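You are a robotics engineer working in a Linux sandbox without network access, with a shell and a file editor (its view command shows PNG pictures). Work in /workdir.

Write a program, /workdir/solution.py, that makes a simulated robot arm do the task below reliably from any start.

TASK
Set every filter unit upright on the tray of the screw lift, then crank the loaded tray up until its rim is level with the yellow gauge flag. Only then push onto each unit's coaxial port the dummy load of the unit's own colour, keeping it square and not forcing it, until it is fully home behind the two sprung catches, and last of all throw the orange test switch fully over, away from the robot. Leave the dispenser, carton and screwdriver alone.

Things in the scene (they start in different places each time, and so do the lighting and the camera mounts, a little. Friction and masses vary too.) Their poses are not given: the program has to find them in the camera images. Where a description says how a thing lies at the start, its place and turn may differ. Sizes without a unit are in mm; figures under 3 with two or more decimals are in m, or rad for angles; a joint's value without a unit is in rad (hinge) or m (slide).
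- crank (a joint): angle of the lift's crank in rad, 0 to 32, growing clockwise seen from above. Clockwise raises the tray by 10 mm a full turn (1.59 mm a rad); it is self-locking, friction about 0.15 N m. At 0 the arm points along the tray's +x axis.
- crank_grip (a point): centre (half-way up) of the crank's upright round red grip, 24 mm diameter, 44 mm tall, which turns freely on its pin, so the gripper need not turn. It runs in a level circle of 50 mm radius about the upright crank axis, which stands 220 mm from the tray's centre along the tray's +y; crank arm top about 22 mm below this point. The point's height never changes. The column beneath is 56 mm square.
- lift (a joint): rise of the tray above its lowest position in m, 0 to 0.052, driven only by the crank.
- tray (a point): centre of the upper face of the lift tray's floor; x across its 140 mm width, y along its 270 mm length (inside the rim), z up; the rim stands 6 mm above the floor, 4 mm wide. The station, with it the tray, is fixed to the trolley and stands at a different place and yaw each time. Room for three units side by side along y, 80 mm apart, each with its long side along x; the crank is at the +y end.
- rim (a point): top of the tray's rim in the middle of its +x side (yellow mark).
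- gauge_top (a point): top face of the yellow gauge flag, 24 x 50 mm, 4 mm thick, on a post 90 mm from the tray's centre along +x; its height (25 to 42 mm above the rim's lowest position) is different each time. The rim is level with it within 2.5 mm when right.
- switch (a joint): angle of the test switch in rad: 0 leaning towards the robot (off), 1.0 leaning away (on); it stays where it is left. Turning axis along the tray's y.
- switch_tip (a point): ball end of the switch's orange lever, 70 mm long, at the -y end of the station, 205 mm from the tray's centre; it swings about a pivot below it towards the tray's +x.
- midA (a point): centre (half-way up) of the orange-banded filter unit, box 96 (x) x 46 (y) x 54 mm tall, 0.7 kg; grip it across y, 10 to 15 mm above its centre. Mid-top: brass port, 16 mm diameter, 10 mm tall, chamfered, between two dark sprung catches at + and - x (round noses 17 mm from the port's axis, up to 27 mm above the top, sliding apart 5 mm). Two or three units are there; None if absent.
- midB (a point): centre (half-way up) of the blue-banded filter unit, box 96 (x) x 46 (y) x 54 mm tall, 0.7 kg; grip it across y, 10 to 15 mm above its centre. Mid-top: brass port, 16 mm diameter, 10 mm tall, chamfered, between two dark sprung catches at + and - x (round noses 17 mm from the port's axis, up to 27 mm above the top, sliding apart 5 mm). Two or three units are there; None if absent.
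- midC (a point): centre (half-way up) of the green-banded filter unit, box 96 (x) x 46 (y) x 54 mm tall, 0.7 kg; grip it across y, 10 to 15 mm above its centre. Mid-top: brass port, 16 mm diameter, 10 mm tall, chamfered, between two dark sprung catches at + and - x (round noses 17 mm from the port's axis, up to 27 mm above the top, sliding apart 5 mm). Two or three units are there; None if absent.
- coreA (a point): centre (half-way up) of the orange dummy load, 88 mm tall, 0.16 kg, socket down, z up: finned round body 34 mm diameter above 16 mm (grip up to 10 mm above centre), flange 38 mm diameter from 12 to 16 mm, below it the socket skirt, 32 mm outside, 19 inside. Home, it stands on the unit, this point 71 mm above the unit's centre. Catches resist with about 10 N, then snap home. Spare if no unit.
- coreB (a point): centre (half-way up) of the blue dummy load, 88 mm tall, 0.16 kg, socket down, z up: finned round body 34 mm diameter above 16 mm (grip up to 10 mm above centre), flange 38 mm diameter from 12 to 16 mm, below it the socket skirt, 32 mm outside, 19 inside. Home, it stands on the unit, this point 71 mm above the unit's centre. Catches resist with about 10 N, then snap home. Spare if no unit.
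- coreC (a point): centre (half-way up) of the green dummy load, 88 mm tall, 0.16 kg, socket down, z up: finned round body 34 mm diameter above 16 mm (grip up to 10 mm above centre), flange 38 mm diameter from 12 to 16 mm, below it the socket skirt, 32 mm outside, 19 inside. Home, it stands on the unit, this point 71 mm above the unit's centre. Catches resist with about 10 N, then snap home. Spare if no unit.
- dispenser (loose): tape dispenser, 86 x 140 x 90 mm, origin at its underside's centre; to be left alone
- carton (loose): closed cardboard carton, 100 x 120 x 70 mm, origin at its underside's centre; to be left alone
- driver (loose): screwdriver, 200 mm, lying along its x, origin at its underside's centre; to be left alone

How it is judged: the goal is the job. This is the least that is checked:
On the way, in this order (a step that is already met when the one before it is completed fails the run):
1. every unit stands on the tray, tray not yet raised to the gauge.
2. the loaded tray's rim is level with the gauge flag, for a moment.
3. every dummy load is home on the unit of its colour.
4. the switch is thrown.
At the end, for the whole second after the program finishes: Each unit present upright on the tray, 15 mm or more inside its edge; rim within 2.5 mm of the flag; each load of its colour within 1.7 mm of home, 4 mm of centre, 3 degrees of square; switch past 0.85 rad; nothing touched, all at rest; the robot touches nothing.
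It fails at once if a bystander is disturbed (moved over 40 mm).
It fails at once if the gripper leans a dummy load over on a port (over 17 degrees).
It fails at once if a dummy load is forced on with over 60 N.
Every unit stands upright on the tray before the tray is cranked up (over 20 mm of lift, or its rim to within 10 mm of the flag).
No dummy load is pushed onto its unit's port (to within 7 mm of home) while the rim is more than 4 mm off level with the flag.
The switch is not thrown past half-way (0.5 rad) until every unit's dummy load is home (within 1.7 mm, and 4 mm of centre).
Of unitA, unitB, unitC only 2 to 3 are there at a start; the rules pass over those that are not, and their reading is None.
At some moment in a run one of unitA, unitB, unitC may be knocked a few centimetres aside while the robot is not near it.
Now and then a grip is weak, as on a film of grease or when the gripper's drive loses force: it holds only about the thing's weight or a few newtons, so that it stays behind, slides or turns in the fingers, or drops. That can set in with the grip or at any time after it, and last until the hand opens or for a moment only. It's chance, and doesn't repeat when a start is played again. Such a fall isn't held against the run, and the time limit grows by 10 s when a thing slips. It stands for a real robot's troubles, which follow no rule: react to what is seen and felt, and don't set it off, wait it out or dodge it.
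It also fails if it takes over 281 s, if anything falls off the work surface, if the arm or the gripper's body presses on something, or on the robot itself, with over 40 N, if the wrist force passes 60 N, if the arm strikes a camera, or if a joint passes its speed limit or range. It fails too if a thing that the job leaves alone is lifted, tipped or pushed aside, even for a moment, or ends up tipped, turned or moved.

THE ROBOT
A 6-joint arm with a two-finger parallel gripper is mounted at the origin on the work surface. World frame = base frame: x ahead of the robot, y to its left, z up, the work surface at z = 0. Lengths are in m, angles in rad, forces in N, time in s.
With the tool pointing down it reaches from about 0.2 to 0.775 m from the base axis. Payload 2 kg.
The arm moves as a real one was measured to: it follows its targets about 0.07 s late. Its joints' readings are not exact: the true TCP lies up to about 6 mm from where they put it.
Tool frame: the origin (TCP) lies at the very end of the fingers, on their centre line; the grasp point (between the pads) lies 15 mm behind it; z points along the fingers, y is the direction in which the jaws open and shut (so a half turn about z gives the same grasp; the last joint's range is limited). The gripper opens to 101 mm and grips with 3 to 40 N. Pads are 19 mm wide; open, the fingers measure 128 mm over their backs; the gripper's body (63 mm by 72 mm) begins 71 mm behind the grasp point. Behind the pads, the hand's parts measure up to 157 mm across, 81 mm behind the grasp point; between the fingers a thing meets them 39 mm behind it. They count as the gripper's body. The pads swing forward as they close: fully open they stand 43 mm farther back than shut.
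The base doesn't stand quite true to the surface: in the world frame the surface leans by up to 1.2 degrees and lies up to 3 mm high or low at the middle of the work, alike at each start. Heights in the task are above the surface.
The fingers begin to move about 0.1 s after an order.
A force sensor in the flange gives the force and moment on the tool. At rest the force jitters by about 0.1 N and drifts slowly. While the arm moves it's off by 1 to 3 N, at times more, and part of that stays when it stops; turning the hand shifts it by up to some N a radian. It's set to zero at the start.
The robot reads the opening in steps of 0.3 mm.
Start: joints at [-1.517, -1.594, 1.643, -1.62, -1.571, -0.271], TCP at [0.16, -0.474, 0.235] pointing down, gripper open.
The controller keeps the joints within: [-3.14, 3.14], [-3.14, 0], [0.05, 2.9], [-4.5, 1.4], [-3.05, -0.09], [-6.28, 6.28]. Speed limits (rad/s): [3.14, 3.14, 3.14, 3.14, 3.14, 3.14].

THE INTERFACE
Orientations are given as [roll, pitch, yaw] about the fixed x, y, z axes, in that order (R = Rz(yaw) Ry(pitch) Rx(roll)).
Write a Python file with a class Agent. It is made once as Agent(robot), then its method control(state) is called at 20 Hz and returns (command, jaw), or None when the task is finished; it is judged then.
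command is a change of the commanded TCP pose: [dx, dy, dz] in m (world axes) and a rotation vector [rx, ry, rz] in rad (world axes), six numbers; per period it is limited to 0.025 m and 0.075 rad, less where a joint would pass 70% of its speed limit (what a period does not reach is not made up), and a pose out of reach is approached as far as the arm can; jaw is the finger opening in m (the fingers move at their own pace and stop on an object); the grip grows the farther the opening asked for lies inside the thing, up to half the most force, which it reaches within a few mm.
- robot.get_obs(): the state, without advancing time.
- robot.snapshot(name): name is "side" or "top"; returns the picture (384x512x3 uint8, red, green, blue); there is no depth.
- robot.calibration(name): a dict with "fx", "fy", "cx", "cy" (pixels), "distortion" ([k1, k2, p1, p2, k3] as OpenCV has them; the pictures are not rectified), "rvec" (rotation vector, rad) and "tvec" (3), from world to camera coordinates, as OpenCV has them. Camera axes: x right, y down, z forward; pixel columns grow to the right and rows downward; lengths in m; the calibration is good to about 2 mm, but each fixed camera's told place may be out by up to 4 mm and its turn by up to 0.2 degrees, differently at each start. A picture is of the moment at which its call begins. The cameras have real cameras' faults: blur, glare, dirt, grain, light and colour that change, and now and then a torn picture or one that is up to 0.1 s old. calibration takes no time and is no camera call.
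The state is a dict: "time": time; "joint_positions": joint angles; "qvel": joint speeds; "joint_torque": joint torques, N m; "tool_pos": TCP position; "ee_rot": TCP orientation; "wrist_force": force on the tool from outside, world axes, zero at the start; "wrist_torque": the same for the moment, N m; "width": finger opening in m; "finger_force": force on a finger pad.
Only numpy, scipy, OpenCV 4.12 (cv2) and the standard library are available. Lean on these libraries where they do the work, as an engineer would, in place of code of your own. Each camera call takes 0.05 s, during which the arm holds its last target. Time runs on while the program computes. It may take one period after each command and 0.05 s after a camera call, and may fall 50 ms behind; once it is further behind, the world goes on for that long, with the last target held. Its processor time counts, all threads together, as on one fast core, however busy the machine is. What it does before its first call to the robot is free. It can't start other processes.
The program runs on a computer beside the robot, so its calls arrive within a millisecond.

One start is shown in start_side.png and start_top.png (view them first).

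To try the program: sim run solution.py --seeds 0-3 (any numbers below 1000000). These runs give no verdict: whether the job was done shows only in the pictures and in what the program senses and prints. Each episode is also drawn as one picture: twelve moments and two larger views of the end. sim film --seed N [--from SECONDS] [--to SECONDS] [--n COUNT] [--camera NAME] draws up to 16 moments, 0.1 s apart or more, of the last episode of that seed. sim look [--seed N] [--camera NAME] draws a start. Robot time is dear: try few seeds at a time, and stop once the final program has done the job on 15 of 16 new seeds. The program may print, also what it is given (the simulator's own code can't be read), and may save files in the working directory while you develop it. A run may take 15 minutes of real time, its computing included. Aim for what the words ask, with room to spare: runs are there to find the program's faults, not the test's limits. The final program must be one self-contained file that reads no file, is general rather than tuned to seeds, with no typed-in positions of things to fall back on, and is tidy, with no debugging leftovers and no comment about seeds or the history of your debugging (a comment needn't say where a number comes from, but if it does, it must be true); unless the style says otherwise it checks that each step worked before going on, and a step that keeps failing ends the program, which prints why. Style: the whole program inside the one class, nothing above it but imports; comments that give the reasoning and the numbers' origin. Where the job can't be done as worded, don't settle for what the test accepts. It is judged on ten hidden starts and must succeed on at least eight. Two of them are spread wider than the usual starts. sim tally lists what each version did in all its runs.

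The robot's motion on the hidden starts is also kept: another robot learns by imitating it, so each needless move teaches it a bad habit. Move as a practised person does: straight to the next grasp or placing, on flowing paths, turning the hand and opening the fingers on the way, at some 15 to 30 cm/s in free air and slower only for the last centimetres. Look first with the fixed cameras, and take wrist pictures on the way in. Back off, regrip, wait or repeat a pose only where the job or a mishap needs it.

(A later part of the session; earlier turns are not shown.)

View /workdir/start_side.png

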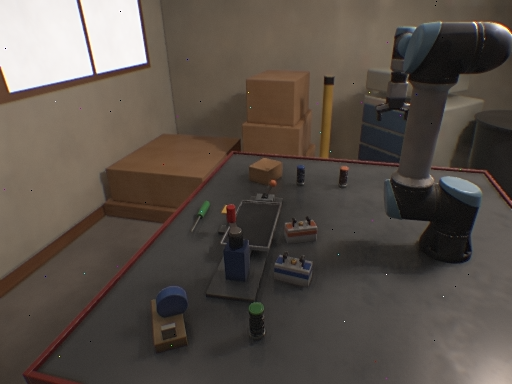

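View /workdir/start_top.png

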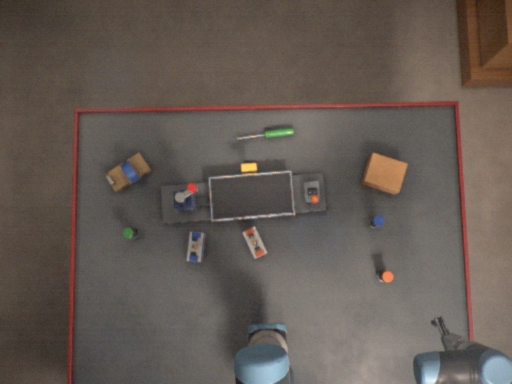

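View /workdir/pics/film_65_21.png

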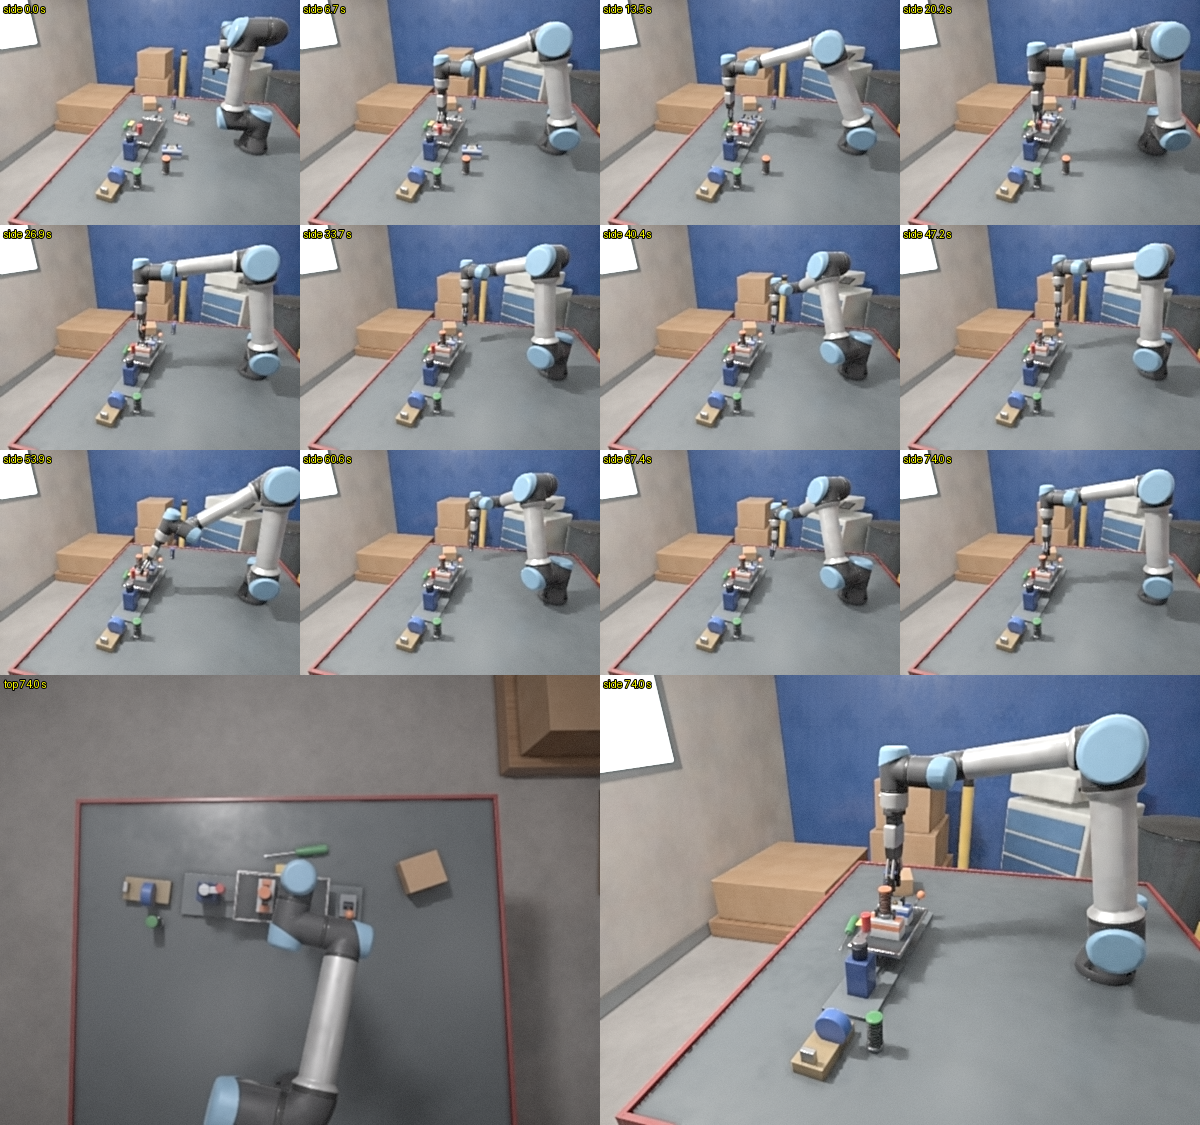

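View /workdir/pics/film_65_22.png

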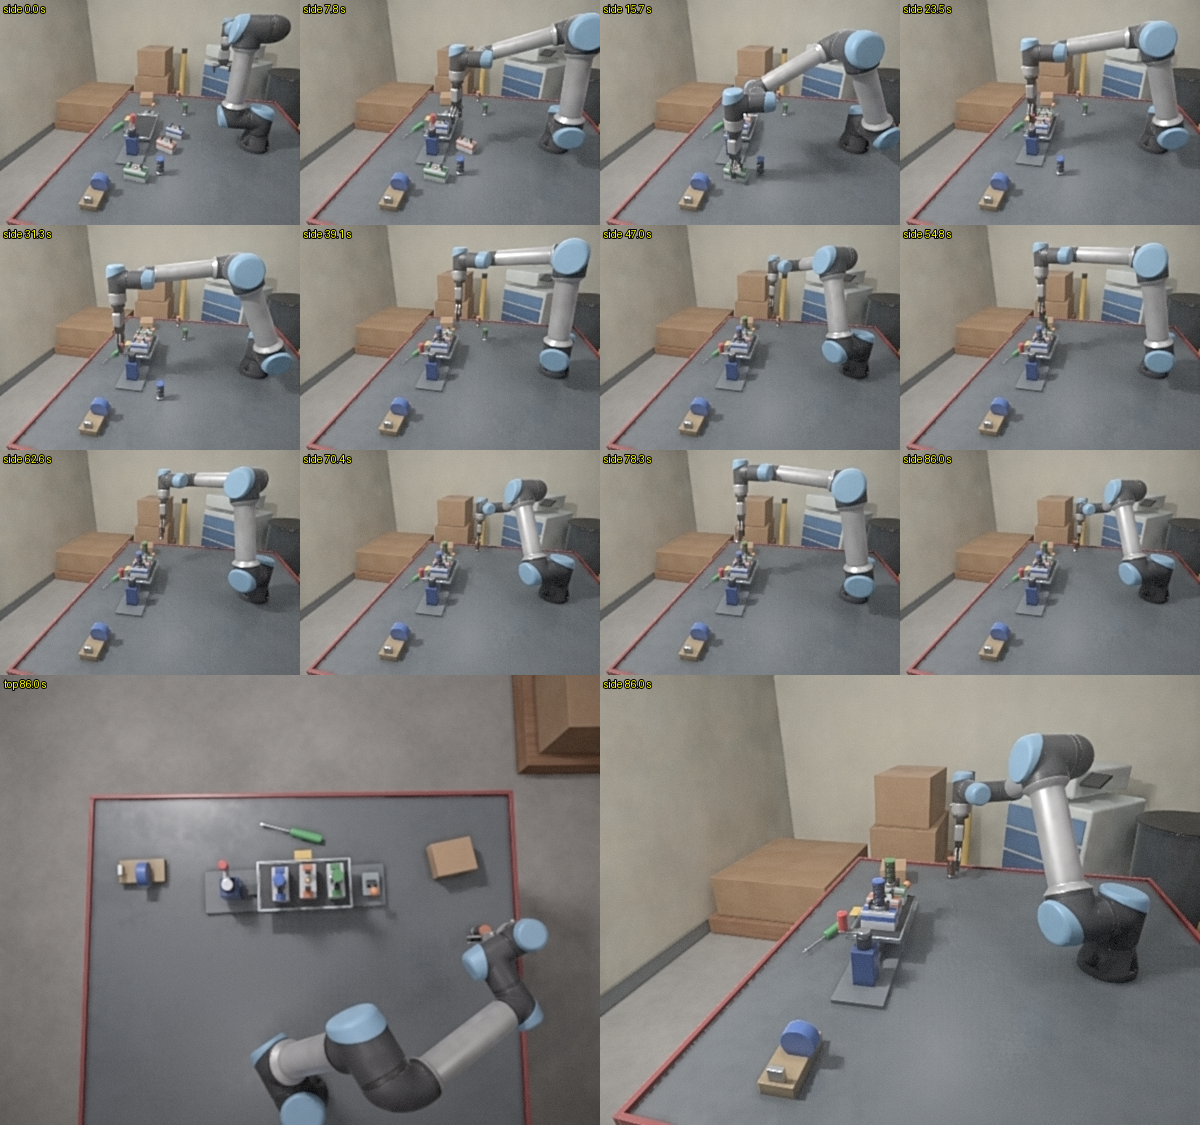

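```bash
cd /workdir && cat > t4.py <<'E'
import pickle,numpy as np,sys
np.set_printoptions(precision=1,suppress=True,linewidth=220)
for k in sys.argv[1:]:
    o=pickle.load(open(f'd/r{k}.pkl','rb'))
    print(k)
    for t,n,g,(p,q,c),b in o['notes']:
        if n=='WRIST_CAP': print('%.1f cap at'%t,g[:2]*1e3,'z %.0f'%(b*1e3),'off',(p-g)[:2]*1e3,'q %.2f'%q)
        elif n=='LOAD' and q>.85 and p[1]<-.4: print('        %.1f'%t,n,p[:2]*1e3,'q %.2f'%q)
        elif n=='UNIT' and q>.6 and t>20 and -.05<p[1]<0.01: print('                %.1f'%t,n,p*(1e3,1e3,57.3),'q %.2f'%q)
E
python3 t4.py 869759 622969
```

```text
869759
0.0 cap at [ 160.2 -475.8] z 235 off [5.2 0.9] q 0.86
        0.0 LOAD [ 489.8 -416.8] q 0.97
        0.0 LOAD [ 489.8 -416.8] q 0.97
3.5 cap at [ 399.4 -200.3] z 18 off [6.3 6.6] q 0.97
        3.5 LOAD [ 489.5 -416.7] q 0.97
6.2 cap at [599.8  71.5] z 69 off [5.6 6.2] q 0.90
        6.2 LOAD [ 489.5 -416.7] q 0.97
8.7 cap at [420.2 180.6] z 18 off [5.2 6.1] q 0.89
        8.7 LOAD [ 489.5 -416.7] q 0.97
11.4 cap at [591.2 -17.5] z 68 off [6.1 6.3] q 0.89
        11.4 LOAD [ 489.5 -416.7] q 0.97
15.9 cap at [569.3 243.7] z 167 off [4.4 4.9] q 0.96
        15.9 LOAD [ 489.4 -416.7] q 0.97
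22.0 cap at [616.7 194.9] z 167 off [4.2 5.9] q 0.98
        22.0 LOAD [ 489.4 -416.7] q 0.97
24.4 cap at [432.3 306.5] z 35 off [5.8 5.8] q 0.97
                24.4 UNIT [596.2 -10.7  -5.9] q 0.79
        24.4 LOAD [ 489.4 -416.7] q 0.97
                25.9 UNIT [596.1 -10.8  -5.8] q 0.79
28.7 cap at [601.3  71. ] z 163 off [3.8 6.7] q 0.78
        28.7 LOAD [ 489.4 -416.7] q 0.97
32.2 cap at [ 483.3 -423.1] z 35 off [7.3 6.8] q 0.95
                32.2 UNIT [596.1 -10.8  -5.8] q 0.80
                34.2 UNIT [596.1 -10.8  -5.9] q 0.80
40.0 cap at [ 483.4 -423.4] z 34 off [7.5 6.9] q 0.95
                40.0 UNIT [599.2 -10.6  -7.5] q 0.84
                40.0 UNIT [599.3 -10.7  -7.4] q 0.83
                40.3 UNIT [599.4 -10.7  -7.3] q 0.84
                40.3 UNIT [599.4 -10.6  -7.4] q 0.82
42.1 cap at [ 482.  -423.5] z 35 off [7.2 7. ] q 0.95
                42.1 UNIT [599.3 -10.6  -7.3] q 0.83
                44.1 UNIT [599.3 -10.6  -7.3] q 0.83
49.6 cap at [ 482.2 -423.5] z 31 off [7.  7.3] q 0.95
                49.6 UNIT [599.3 -10.7  -7.3] q 0.83
                49.9 UNIT [599.5 -10.7  -7.3] q 0.84
                49.9 UNIT [599.4 -10.6  -7.3] q 0.83
59.6 cap at [ 482.2 -423.7] z 35 off [7.2 7.1] q 0.95
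                59.6 UNIT [599.3 -10.6  -7.4] q 0.83
                61.6 UNIT [599.3 -10.7  -7.3] q 0.82
66.9 cap at [ 482.4 -423.7] z 34 off [7.1 7.1] q 0.95
                66.9 UNIT [599.2 -10.7  -7.4] q 0.83
                67.2 UNIT [599.4 -10.7  -7.3] q 0.83
                67.2 UNIT [599.3 -10.6  -7.4] q 0.82
69.0 cap at [ 482.2 -423.7] z 35 off [7.3 7.1] q 0.95
                69.0 UNIT [599.3 -10.6  -7.4] q 0.82
                71.0 UNIT [599.3 -10.7  -7.3] q 0.81
622969
0.0 cap at [ 160.2 -475.8] z 235 off [ 2.3 -6.2] q 0.94
        0.0 LOAD [ 458.6 -537. ] q 0.97
        0.0 LOAD [ 459.6 -536.4] q 0.98
        0.0 LOAD [ 459.1 -535.8] q 0.98
        0.0 LOAD [ 458.6 -537. ] q 0.97
4.3 cap at [425.   -1.7] z 18 off [1.6 0.4] q 0.96
        4.3 LOAD [ 458.6 -537. ] q 0.97
6.6 cap at [618.8  58.6] z 66 off [1.7 0.6] q 0.97
        6.6 LOAD [ 458.6 -537. ] q 0.97
8.9 cap at [455.3 136. ] z 18 off [1.9 2.1] q 0.89
        8.9 LOAD [ 458.8 -537.1] q 0.97
12.0 cap at [624.2 -21.5] z 66 off [1.4 0.8] q 0.90
        12.0 LOAD [ 458.8 -537.1] q 0.97
15.3 cap at [553.  365.7] z 18 off [2.6 0.4] q 0.89
        15.3 LOAD [ 458.8 -537.1] q 0.97
19.4 cap at [ 629.4 -101.3] z 66 off [1.5 1.2] q 0.97
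        19.4 LOAD [ 458.8 -537. ] q 0.97
23.6 cap at [625.9 159.1] z 167 off [0.3 0.6] q 0.98
        23.6 LOAD [ 458.6 -537.1] q 0.97
31.4 cap at [667.1 214.8] z 167 off [0.4 0.1] q 0.97
                31.4 UNIT [625.8 -21.7   2.4] q 0.74
        31.4 LOAD [ 458.6 -537. ] q 0.97
33.8 cap at [455.  318.2] z 35 off [1.8 0.2] q 0.96
                33.8 UNIT [625.8 -21.6   2.3] q 0.77
        33.8 LOAD [ 458.6 -537. ] q 0.97
                35.4 UNIT [625.7 -21.7   2.3] q 0.74
37.8 cap at [620.6  58.6] z 174 off [0.4 1.1] q 0.97
        37.8 LOAD [ 458.6 -537. ] q 0.97
40.9 cap at [ 387.2 -298.1] z 35 off [1.7 1.3] q 0.97
                40.9 UNIT [626.  -21.7   2.4] q 0.75
        40.9 LOAD [ 458.5 -537. ] q 0.97
                42.5 UNIT [626.1 -21.7   2.4] q 0.75
45.0 cap at [ 627.1 -100.6] z 173 off [-0.8  1.8] q 0.97
        45.0 LOAD [ 458.8 -537. ] q 0.97
48.3 cap at [ 457.3 -538.1] z 35 off [2.  0.6] q 0.90
                48.3 UNIT [625.6 -21.6   2.4] q 0.77
                50.5 UNIT [625.9 -21.7   2.4] q 0.75
58.5 cap at [ 457.4 -537.6] z 31 off [1.8 0.5] q 0.91
                58.5 UNIT [629.5 -20.6   0.4] q 0.77
                58.5 UNIT [629.5 -20.7   0.4] q 0.75
                58.8 UNIT [629.2 -20.6   0.5] q 0.75
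                58.8 UNIT [629.2 -20.7   0.3] q 0.76
60.6 cap at [ 456.9 -537.6] z 35 off [1.7 0.6] q 0.91
                60.6 UNIT [629.4 -20.6   0.3] q 0.75
                62.8 UNIT [629.3 -20.7   0.3] q 0.75
69.6 cap at [ 457.  -537.5] z 34 off [1.6 0.9] q 0.91
                69.6 UNIT [629.3 -20.7   0.3] q 0.76
                69.9 UNIT [629.2 -20.6   0.5] q 0.76
                69.9 UNIT [629.2 -20.7   0.4] q 0.77
71.7 cap at [ 457.  -537.6] z 35 off [1.9 0.7] q 0.91
                71.7 UNIT [629.2 -20.7   0.3] q 0.76
                73.9 UNIT [629.1 -20.7   0.3] q 0.75
81.8 cap at [ 457.1 -537.7] z 31 off [2.4 1.1] q 0.89
                81.8 UNIT [629.2 -20.7   0.4] q 0.77
                82.1 UNIT [629.4 -20.5   0.6] q 0.75
                82.1 UNIT [629.4 -20.6   0.4] q 0.76
83.9 cap at [ 456.9 -537.7] z 35 off [2.3 0.8] q 0.89
                83.9 UNIT [629.3 -20.7   0.4] q 0.76
84.3 cap at [ 456.9 -537.8] z 35 off [2.3 0.8] q 0.89
                84.3 UNIT [629.2 -20.7   0.4] q 0.77
```

```bash
cd /workdir && cat > t5.py <<'E'
import pickle,numpy as np,glob,sys
np.set_printoptions(precision=1,suppress=True,linewidth=250)
for f in (sys.argv[1:] or sorted(glob.glob('d/r*.pkl'))):
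    o=pickle.load(open(f,'rb'));L=o['log'];N=o['notes']
    i=0
    while i<len(L):
        if L[i]['tag'].endswith('mount_load/press'):
            j=i
            while L[j]['tag'].endswith('mount_load/press'): j+=1
            S=L[i:j];z=S[0]
            pk=[l for l in L[:i] if l['tag'].endswith('pick/close')][-1]
            F=np.array([l['wrist_force'] for l in S]);F-=F[:3].mean(0)
            M=np.array([l['wrist_torque'] for l in S]);M-=M[:3].mean(0);side=np.c_[-M[:,1],M[:,0]]/.28
            P=np.array([l['tcp'] for l in S])*1e3
            k=np.argmax((F[:,2]>2.5)|(np.hypot(*side.T)>1.0))
            U=[n for n in N if n[1] in('UNIT','LOADED_UNIT') and n[3][1]>.6 and np.linalg.norm(n[3][0][:2]-z['tcp'][:2])<.015]
            b=[n for n in U if n[0]<z['time']];a=[n for n in U if n[0]>z['time']]
            d=(a[0][3][0]-b[-1][3][0])[:2]*1e3 if a and b else None
            print(f[3:9],'%.0f'%z['time'],'from',(pk['tcp'][:2]*1e3).round(),'above stop %.1f'%(P[k,2]-P[-1,2]),'Fz',F[k:k+7,2].round(),'sx',side[k:k+7,0],'sy',side[k:k+4,1],'gave',(S[-1]['cmd']-S[0]['cmd'])[:2]*1e3,'unit',d)
            i=j
        i+=1
E
python3 t5.py
```

```text
117437 45 from [494. 409.] above stop 20.6 Fz [4. 5. 4. 4. 5. 7. 7.] sx [-0.9 -0.4 -0.1 -0.1 -0.2 -0.7 -1. ] sy [-0.1 -0.  -0.   0. ] gave [-0.3  0. ] unit [-0.1  0.3]
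117437 52 from [478.   3.] above stop 14.0 Fz [7. 6. 6. 4. 4. 3. 3.] sx [1.2 1.7 0.8 0.9 0.9 1.  0.9] sy [ 0.3  0.2 -0.  -0. ] gave [0.7 0. ] unit [-0.2  0.2]
117437 60 from [ 544. -399.] above stop 17.9 Fz [4. 7. 6. 4. 2. 3. 3.] sx [1.  1.  0.2 0.2 0.3 0.3 0.4] sy [-0.1  0.3  0.1 -0.1] gave [0.3 0.1] unit [0.3 0.4]
163826 54 from [551. 296.] above stop 13.9 Fz [7. 5. 4. 2. 2. 3. 2.] sx [-0.1 -0.1 -0.1  0.   0.1  0.1  0.1] sy [ 0.2 -0.  -0.1 -0.2] gave [-0.  -0.2] unit [-0.4  0.1]
163826 62 from [ 325. -307.] above stop 23.6 Fz [ 2. -0.  1.  0.  0. -0. -0.] sx [-1.7 -1.8 -2.3 -1.9 -1.6 -1.1 -0.9] sy [-0.3  0.5  0.3  0.3] gave [-3.   0.6] unit [0.4 0.4]
163826 70 from [456. 331.] above stop 15.3 Fz [ 5.  4. 13.  7.  6.  4.  4.] sx [-1.6 -1.6 -1.8 -2.2 -1.5 -1.4 -1.2] sy [0.5 0.5 1.1 0.2] gave [-1.4  0.3] unit [0.1 0.2]
171528 60 from [410. 146.] above stop 14.6 Fz [5. 7. 9. 6. 5. 3. 3.] sx [1.4 1.7 2.  3.2 2.1 2.2 2.1] sy [-1.8 -3.1 -2.7 -0.5] gave [ 2.  -0.8] unit [-0.5 -0. ]
171528 72 from [ 540. -449.] above stop 14.4 Fz [4. 8. 5. 4. 3. 3. 4.] sx [ 0.2 -0.1 -0.3 -0.2 -0.1 -0.  -0. ] sy [0.  0.2 0.1 0.1] gave [-0.2 -0.3] unit [-0.5  0.4]
171528 78 from [507. -13.] above stop 14.5 Fz [6. 7. 7. 6. 4. 4. 4.] sx [0.  1.9 0.8 0.8 0.9 0.9 0.8] sy [ 0.1 -0.1 -0.1 -0.3] gave [ 0.9 -0.1] unit [0.3 0. ]
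307123 29 from [365. 421.] above stop 15.0 Fz [ 6. 11. 13.  8.  4.  3.  3.] sx [-2.2 -2.9 -3.4 -4.3 -4.8 -3.5 -2.7] sy [-1.8 -2.4 -1.9  0.5] gave [-2.8 -0.1] unit [ 0.1 -0.1]
307123 35 from [415. 137.] above stop 15.7 Fz [5. 6. 5. 3. 2. 3. 3.] sx [1.6 0.2 0.2 0.3 0.4 0.3 0.4] sy [-0.3 -0.2 -0.  -0. ] gave [ 0.4 -0.2] unit [-0.  -0.1]
525806 42 from [645. 469.] above stop 22.7 Fz [ 3.  9. 12. 15. 16. 16. 17.] sx [ 0.1 -0.6 -1.  -1.5 -0.7 -1.1 -0.5] sy [-0.9 -1.5 -0.6 -0.5] gave [ 0.  -0.5] unit [-0.7  0.2]
525806 53 from [645. 468.] above stop 0.7 Fz [ 8. 16. 21. 23.] sx [ 0.  -1.6 -2.7 -3.4] sy [-0.9 -1.4 -1.5 -1.9] gave [-0.  0.] unit [-0.2 -0. ]
525806 99 from [600. 466.] above stop 2.5 Fz [12. 18. 23. 25. 25. 25. 25.] sx [-1.3 -1.4 -1.6 -1.7 -2.3 -2.6 -3. ] sy [-0.3 -0.5 -0.2 -0. ] gave [-0.1 -0. ] unit [ 0.  -0.2]
560402 28 from [370. 278.] above stop 13.9 Fz [5. 7. 5. 3. 3. 3. 3.] sx [1.5 1.1 0.5 0.6 0.6 0.6 0.5] sy [ 0.2  0.1  0.  -0. ] gave [0.7 0.1] unit [0.1 0.3]
560402 35 from [ 426. -184.] above stop 14.6 Fz [7. 8. 5. 3. 3. 3. 3.] sx [-2.2 -2.4 -1.9 -1.6 -1.3 -1.2 -1. ] sy [2.3 1.1 0.1 0. ] gave [-1.4  0.4] unit [-0.2  0.6]
571571 37 from [446. 300.] above stop 13.2 Fz [6. 6. 4. 3. 2. 2. 2.] sx [-1.4 -0.9 -0.8 -0.6 -0.6 -0.5 -0.5] sy [-0.  -0.1 -0.1 -0. ] gave [-0.4  0.1] unit None
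571571 48 from [ 448. -375.] above stop 14.1 Fz [4. 6. 6. 4. 3. 2. 3.] sx [-1.2 -2.2 -1.1 -1.1 -0.9 -0.8 -0.7] sy [ 0.2  0.1  0.1 -0.1] gave [-0.6 -0. ] unit [-0.1 -0.1]
571571 56 from [ 554. -450.] above stop 15.5 Fz [ 4. 10. 13.  7.  4.  3.  2.] sx [-1.8 -2.1 -2.6 -3.6 -4.4 -3.2 -2.8] sy [ 0.2  1.9  2.3 -0.4] gave [-1.6  0.1] unit [-0.   0.2]
622969 36 from [455. 318.] above stop 14.0 Fz [ 4. 10.  8.  6.  4.  4.  4.] sx [ 0.3 -0.3 -0.3 -0.1 -0.  -0.  -0.1] sy [0.1 0.3 0.1 0.1] gave [-0.1  0.2] unit [ 0.5 -0.2]
622969 43 from [ 387. -298.] above stop 15.6 Fz [ 2.  6.  8. 11.  7.  3.  3.] sx [-1.  -2.5 -3.3 -3.6 -4.2 -4.2 -2.6] sy [-0.1  3.   3.4  3. ] gave [-3.1  0.6] unit [-0.4 -0.1]
622969 52 from [ 457. -538.] above stop 10.2 Fz [ 6.  8. 12. 14. 14. 15. 15.] sx [-2.1 -2.6 -3.3 -3.6 -4.2 -4.7 -5.1] sy [1.7 3.5 3.9 3.4] gave [-0.6  0.8] unit [3.6 1. ]
622969 64 from [ 457. -538.] above stop 4.1 Fz [ 6. 13. 19. 22. 24. 25. 25.] sx [-0.9 -1.7 -1.7 -1.7 -1.9 -2.3 -2.6] sy [0.2 0.8 1.2 1.5] gave [-0.1  0. ] unit [0. 0.]
622969 75 from [ 457. -538.] above stop 20.0 Fz [ 8. 13. 18. 21. 21. 21. 21.] sx [-1.8 -1.7 -1.9 -1.9 -2.4 -3.2 -3.8] sy [0.3 0.7 0.9 1.2] gave [0.5 0.8] unit [ 0.1 -0. ]
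844910 36 from [577. 426.] above stop 13.3 Fz [6. 6. 4. 3. 2. 2. 3.] sx [-1.1 -0.6 -0.6 -0.5 -0.4 -0.3 -0.3] sy [ 0.3  0.1  0.  -0. ] gave [-0.3  0.1] unit [ 0.  -0.3]
844910 44 from [ 564. -435.] above stop 13.6 Fz [6. 6. 4. 3. 3. 3. 2.] sx [-0.1 -0.2 -0.3 -0.1 -0.1 -0.1 -0.1] sy [2.2 0.3 0.1 0.2] gave [-0.   0.1] unit [0.1 0.4]
844910 51 from [478. -11.] above stop 1.1 Fz [ 9. 15. 19. 21.] sx [-1.5 -2.2 -2.5 -2.6] sy [0.2 0.5 0.9 1. ] gave [-0.1  0. ] unit [6.5 1.3]
844910 65 from [478. -11.] above stop 13.9 Fz [5. 7. 6. 5. 3. 3. 3.] sx [1.2 1.1 0.4 0.5 0.6 0.6 0.6] sy [-0.  0.  0. -0.] gave [ 0.5 -0. ] unit [ 0.2 -0.2]
857367 37 from [347. 294.] above stop 13.1 Fz [5. 7. 5. 3. 3. 3. 3.] sx [-1.9 -0.9 -0.9 -0.8 -0.6 -0.6 -0.5] sy [ 0.3  0.1 -0.1 -0.2] gave [-0.5  0.1] unit [-1.   0.2]
857367 45 from [ 512. -432.] above stop 15.2 Fz [ 4.  8. 10.  6.  5.  3.  3.] sx [-2.  -2.5 -3.1 -4.  -2.4 -2.3 -2.3] sy [2.1 2.8 2.8 0.5] gave [-1.4  0.3] unit [-0.5  0.3]
869759 27 from [432. 306.] above stop 17.7 Fz [6. 7. 6. 4. 3. 3. 4.] sx [-2.3 -2.1 -0.9 -0.7 -0.4 -0.3 -0.3] sy [-1.4 -0.1  0.2  0.1] gave [-0.9  0.1] unit [-0.9  0.1]
869759 35 from [ 484. -423.] above stop 6.6 Fz [ 4. 11. 14. 15. 15. 15. 15.] sx [-0.9 -1.8 -2.1 -2.8 -3.2 -3.9 -4.4] sy [0.1 0.6 2.9 3.3] gave [-0.3  0. ] unit [3.1 0.2]
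869759 45 from [ 482. -423.] above stop 7.8 Fz [ 3.  5.  5.  5.  5. 16. 22.] sx [-0.1 -1.1 -1.1 -1.1 -1.2 -1.3 -1.3] sy [ 0.1 -0.  -0.1  0. ] gave [-0.4 -0. ] unit [-0.  -0.1]
869759 62 from [ 482. -424.] above stop 4.5 Fz [ 5. 13. 18. 21. 22. 22. 22.] sx [-1.  -1.6 -1.7 -1.9 -2.2 -2.8 -3.4] sy [0.2 0.6 1.7 2.3] gave [-0.1  0. ] unit [-0.1  0. ]
869759 72 from [ 482. -424.] above stop 11.5 Fz [3. 1. 1. 1. 1. 2. 1.] sx [1.2 1.8 1.5 1.4 1.5 1.5 1.5] sy [-0.2 -1.2 -0.8 -0.4] gave [ 1.1 -0.3] unit None
876562 53 from [412. 142.] above stop 14.6 Fz [5. 8. 7. 6. 4. 3. 3.] sx [0.1 1.5 0.7 0.7 0.8 0.8 0.7] sy [0.3 0.5 0.2 0. ] gave [0.8 0.3] unit [ 0.  -0.1]
876562 61 from [ 594. -348.] above stop 14.4 Fz [6. 7. 7. 5. 3. 4. 4.] sx [0.7 1.5 0.3 0.5 0.5 0.6 0.5] sy [ 0.5  0.1  0.1 -0. ] gave [ 0.6 -0.1] unit [0.1 0.2]
```

```bash
cd /workdir && cat > probe.py <<'E'

Base = Agent
class Agent(Base):
    def run(s):
        s.survey()
        unit = min(s.units, key=lambda u: u.pose[1]); load = s.loads[unit.colour]
        yield from s.pick(load, s.LOAD_WIDTH, s.LOAD_HANG)
        home = s.UNIT_HEIGHT + s.LOAD_HANG; rot = s.hand(unit.pose[2])
        spot = s.port(unit) - rot.apply(s.in_hand)[:2]
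        yield from s.travel([*spot, home + .03], rot)
        s.zero = np.mean(s.forces, axis=0); u = np.r_[s.heading(unit.pose[2]), 0]; v = np.r_[s.heading(unit.pose[2] + np.pi / 2), 0]
        def show(): print('e %.1f x %.2f y %.2f sx %.2f sy %.2f Fz %.1f' % ((s.tcp[2] - home) * 1e3, (s.tcp[:2] - spot) @ u[:2] * 1e3, (s.tcp[:2] - spot) @ v[:2] * 1e3, s.side_force() @ u[:2], s.side_force() @ v[:2], s.forces[-1][2] - s.zero[2]))
        for _ in range(11): yield s.step(s.pos - (0, 0, .001)); show()
        for d, lim in ((-1, 1.6), (1, 1.6), (-1, 1.6)):
            for k in range(20):
                yield s.step(s.pos + d * u * .0004); show()
                if -d * s.side_force() @ u[:2] > lim: break
E
cat solution.py probe.py > pb.py; sim run pb.py --seeds 21-22
```

```text
seed 21: ran (12.55 s, 0.9 s of it while the program computed)
  peaks (forces smoothed over 0.04 s; joint_speed as a share of its limit): {'wrist_N': 3.48, 'joint_speed': 0.3}
  printed:
    e 29.8 x -0.14 y 0.05 sx 0.03 sy 0.16 Fz 0.5
    e 29.1 x -0.09 y 0.02 sx -0.02 sy 0.18 Fz 0.4
    e 28.1 x -0.09 y 0.04 sx -0.04 sy 0.19 Fz 0.4
    e 27.1 x -0.10 y 0.03 sx 0.00 sy 0.20 Fz 0.6
    e 26.1 x -0.10 y 0.04 sx -0.08 sy 0.20 Fz 0.4
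    e 25.1 x -0.11 y 0.04 sx -0.04 sy 0.21 Fz 0.9
    e 24.1 x -0.11 y 0.05 sx -0.07 sy 0.27 Fz 0.8
    e 23.1 x -0.11 y 0.04 sx -0.11 sy 0.23 Fz 0.5
    e 22.1 x -0.10 y 0.05 sx -0.08 sy 0.21 Fz 0.1
    e 21.1 x -0.10 y 0.05 sx -0.09 sy 0.20 Fz 0.1
    e 20.1 x -0.09 y 0.05 sx -0.06 sy 0.22 Fz -0.3
    e 19.2 x -0.19 y 0.05 sx -0.02 sy 0.24 Fz -0.1
    e 18.9 x -0.51 y 0.08 sx -0.05 sy 0.27 Fz 0.3
    e 18.8 x -0.85 y 0.06 sx -0.03 sy 0.21 Fz 0.3
    e 18.9 x -1.23 y 0.05 sx -0.04 sy 0.20 Fz 0.3
    e 18.9 x -1.63 y 0.05 sx -0.06 sy 0.13 Fz 0.2
    e 18.9 x -2.02 y 0.04 sx -0.04 sy 0.14 Fz 0.1
    e 18.9 x -2.43 y 0.05 sx -0.09 sy 0.17 Fz 0.1
    e 18.9 x -2.83 y 0.04 sx 0.17 sy 0.11 Fz 0.3
    e 18.9 x -3.15 y 0.05 sx 1.22 sy 0.18 Fz -0.0
    e 18.9 x -3.45 y 0.04 sx 2.15 sy 0.22 Fz 0.1
    e 19.0 x -3.69 y 0.05 sx 2.13 sy 0.21 Fz -0.2
    e 19.0 x -3.52 y 0.09 sx 2.12 sy 0.32 Fz -0.3
    e 19.0 x -3.19 y 0.07 sx 1.27 sy 0.40 Fz -0.0
    e 18.9 x -2.90 y 0.07 sx 0.31 sy 0.35 Fz 0.1
    e 18.9 x -2.57 y 0.06 sx -0.11 sy 0.23 Fz 0.8
    e 18.9 x -2.19 y 0.05 sx -0.12 sy 0.18 Fz 0.6
    e 18.9 x -1.79 y 0.05 sx -0.05 sy 0.21 Fz 0.4
    e 18.9 x -1.39 y 0.04 sx -0.08 sy 0.17 Fz 0.3
    e 18.9 x -1.00 y 0.04 sx -0.01 sy 0.17 Fz 0.3
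    e 18.9 x -0.59 y 0.04 sx -0.00 sy 0.16 Fz 0.2
    e 18.9 x -0.19 y 0.06 sx 0.08 sy 0.11 Fz -0.1
    e 18.9 x 0.19 y 0.04 sx 0.05 sy 0.13 Fz -0.4
    e 18.9 x 0.60 y 0.04 sx 0.04 sy 0.16 Fz -0.4
    e 18.9 x 1.01 y 0.04 sx 0.02 sy 0.14 Fz -0.2
    e 18.9 x 1.40 y 0.04 sx 0.00 sy 0.14 Fz -0.3
    e 18.9 x 1.81 y 0.06 sx 0.03 sy 0.08 Fz 0.1
    e 18.9 x 2.21 y 0.04 sx 0.00 sy 0.11 Fz 0.4
    e 18.9 x 2.60 y 0.06 sx -0.39 sy 0.12 Fz 0.1
    e 18.9 x 2.93 y 0.04 sx -1.54 sy 0.12 Fz 0.6
    e 18.8 x 3.25 y 0.04 sx -2.23 sy 0.12 Fz 0.8
    e 18.8 x 3.51 y 0.03 sx -2.23 sy 0.14 Fz 0.5
    e 18.8 x 3.32 y -0.02 sx -2.22 sy 0.01 Fz 0.7
    e 18.8 x 2.99 y -0.00 sx -1.81 sy -0.07 Fz 0.7
    e 18.8 x 2.66 y 0.01 sx -0.60 sy -0.00 Fz -0.1
    e 18.9 x 2.35 y 0.03 sx 0.03 sy 0.17 Fz -0.4
    e 18.9 x 1.98 y 0.04 sx 0.00 sy 0.15 Fz -0.1
    e 18.9 x 1.58 y 0.05 sx -0.00 sy 0.16 Fz -0.4
    e 18.9 x 1.18 y 0.05 sx -0.05 sy 0.08 Fz 0.2
    e 18.9 x 0.78 y 0.05 sx -0.07 sy 0.17 Fz 0.3
    e 18.9 x 0.38 y 0.05 sx -0.12 sy 0.15 Fz 0.3
    e 18.9 x -0.02 y 0.05 sx -0.11 sy 0.16 Fz 0.8
    e 18.9 x -0.42 y 0.05 sx -0.07 sy 0.23 Fz 0.4
    e 18.9 x -0.82 y 0.05 sx -0.05 sy 0.19 Fz 0.4
    e 18.9 x -1.22 y 0.05 sx -0.05 sy 0.20 Fz 0.4
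    e 18.9 x -1.61 y 0.05 sx -0.12 sy 0.20 Fz 0.5
    e 18.9 x -2.02 y 0.05 sx -0.14 sy 0.20 Fz 0.7
    e 18.9 x -2.42 y 0.04 sx -0.06 sy 0.24 Fz 0.5
    e 18.9 x -2.81 y 0.04 sx 0.14 sy 0.21 Fz 0.1
    e 18.9 x -3.15 y 0.03 sx 1.20 sy 0.27 Fz 0.3
    e 19.0 x -3.45 y 0.05 sx 2.13 sy 0.29 Fz 0.2
    Finished.
seed 22: ran (11.09 s, 0.99 s of it while the program computed)
  peaks (forces smoothed over 0.04 s; joint_speed as a share of its limit): {'wrist_N': 4.17, 'joint_speed': 0.3}
  printed:
    e 29.8 x -0.15 y -0.01 sx 0.00 sy 0.29 Fz 0.5
    e 29.1 x -0.09 y -0.02 sx 0.03 sy 0.31 Fz 1.1
    e 28.1 x -0.10 y 0.00 sx -0.01 sy 0.21 Fz 0.8
    e 27.1 x -0.11 y -0.01 sx -0.06 sy 0.22 Fz 0.5
    e 26.1 x -0.11 y 0.00 sx -0.03 sy 0.25 Fz 0.7
    e 25.1 x -0.10 y -0.01 sx 0.01 sy 0.20 Fz 0.7
    e 24.1 x -0.11 y -0.01 sx -0.00 sy 0.19 Fz 0.3
    e 23.1 x -0.11 y 0.00 sx -0.02 sy 0.22 Fz 0.4
    e 22.1 x -0.12 y 0.01 sx 0.01 sy 0.23 Fz 0.7
    e 21.1 x -0.11 y 0.00 sx 0.02 sy 0.25 Fz 0.5
    e 20.1 x -0.10 y 0.00 sx 0.01 sy 0.22 Fz 0.3
    e 19.2 x -0.20 y -0.00 sx 0.03 sy 0.26 Fz -0.0
    e 18.9 x -0.52 y 0.00 sx -0.04 sy 0.22 Fz -0.3
    e 18.9 x -0.86 y -0.01 sx -0.05 sy 0.19 Fz -0.2
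    e 18.9 x -1.20 y -0.01 sx 0.67 sy 0.12 Fz -0.3
    e 18.9 x -1.51 y -0.01 sx 1.62 sy 0.08 Fz -0.4
    e 19.0 x -1.72 y -0.02 sx 1.93 sy 0.15 Fz -0.7
    e 19.0 x -1.56 y -0.01 sx 1.56 sy 0.14 Fz -0.8
    e 19.0 x -1.27 y -0.01 sx 0.64 sy 0.20 Fz -0.5
    e 18.9 x -0.95 y 0.01 sx -0.02 sy 0.18 Fz 0.1
    e 18.9 x -0.60 y 0.00 sx -0.04 sy 0.13 Fz 0.4
    e 18.9 x -0.20 y 0.00 sx -0.13 sy 0.20 Fz 0.2
    e 18.9 x 0.19 y 0.01 sx -0.14 sy 0.23 Fz 0.2
    e 18.9 x 0.61 y 0.00 sx -0.05 sy 0.22 Fz 0.1
    e 18.9 x 1.00 y -0.01 sx -0.02 sy 0.21 Fz -0.1
    e 18.9 x 1.40 y -0.01 sx -0.05 sy 0.26 Fz 0.3
    e 18.9 x 1.77 y 0.00 sx -0.88 sy 0.24 Fz 0.7
    e 18.9 x 2.09 y 0.01 sx -2.03 sy 0.15 Fz 1.2
    e 18.8 x 2.33 y -0.00 sx -2.08 sy 0.17 Fz 1.2
    e 18.8 x 2.15 y 0.00 sx -2.10 sy 0.13 Fz 1.0
    e 18.8 x 1.84 y -0.01 sx -0.94 sy 0.21 Fz 0.4
    e 18.8 x 1.51 y -0.00 sx -0.08 sy 0.18 Fz 0.4
    e 18.9 x 1.16 y 0.01 sx 0.04 sy 0.23 Fz 0.2
    e 18.9 x 0.76 y -0.00 sx 0.05 sy 0.26 Fz 0.2
    e 18.9 x 0.37 y -0.01 sx 0.04 sy 0.21 Fz -0.1
    e 18.9 x -0.02 y -0.00 sx 0.03 sy 0.19 Fz 0.2
    e 18.9 x -0.42 y -0.00 sx -0.03 sy 0.23 Fz 0.1
    e 18.9 x -0.82 y -0.01 sx -0.02 sy 0.20 Fz 0.1
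    e 18.9 x -1.20 y -0.01 sx 0.67 sy 0.21 Fz 0.1
    e 18.9 x -1.51 y -0.02 sx 1.61 sy 0.19 Fz -0.1
    Finished.
seed 21 drawn, picture: /workdir/pics/film_67_21.png
seed 22 drawn, picture: /workdir/pics/film_67_22.png
2 run
```

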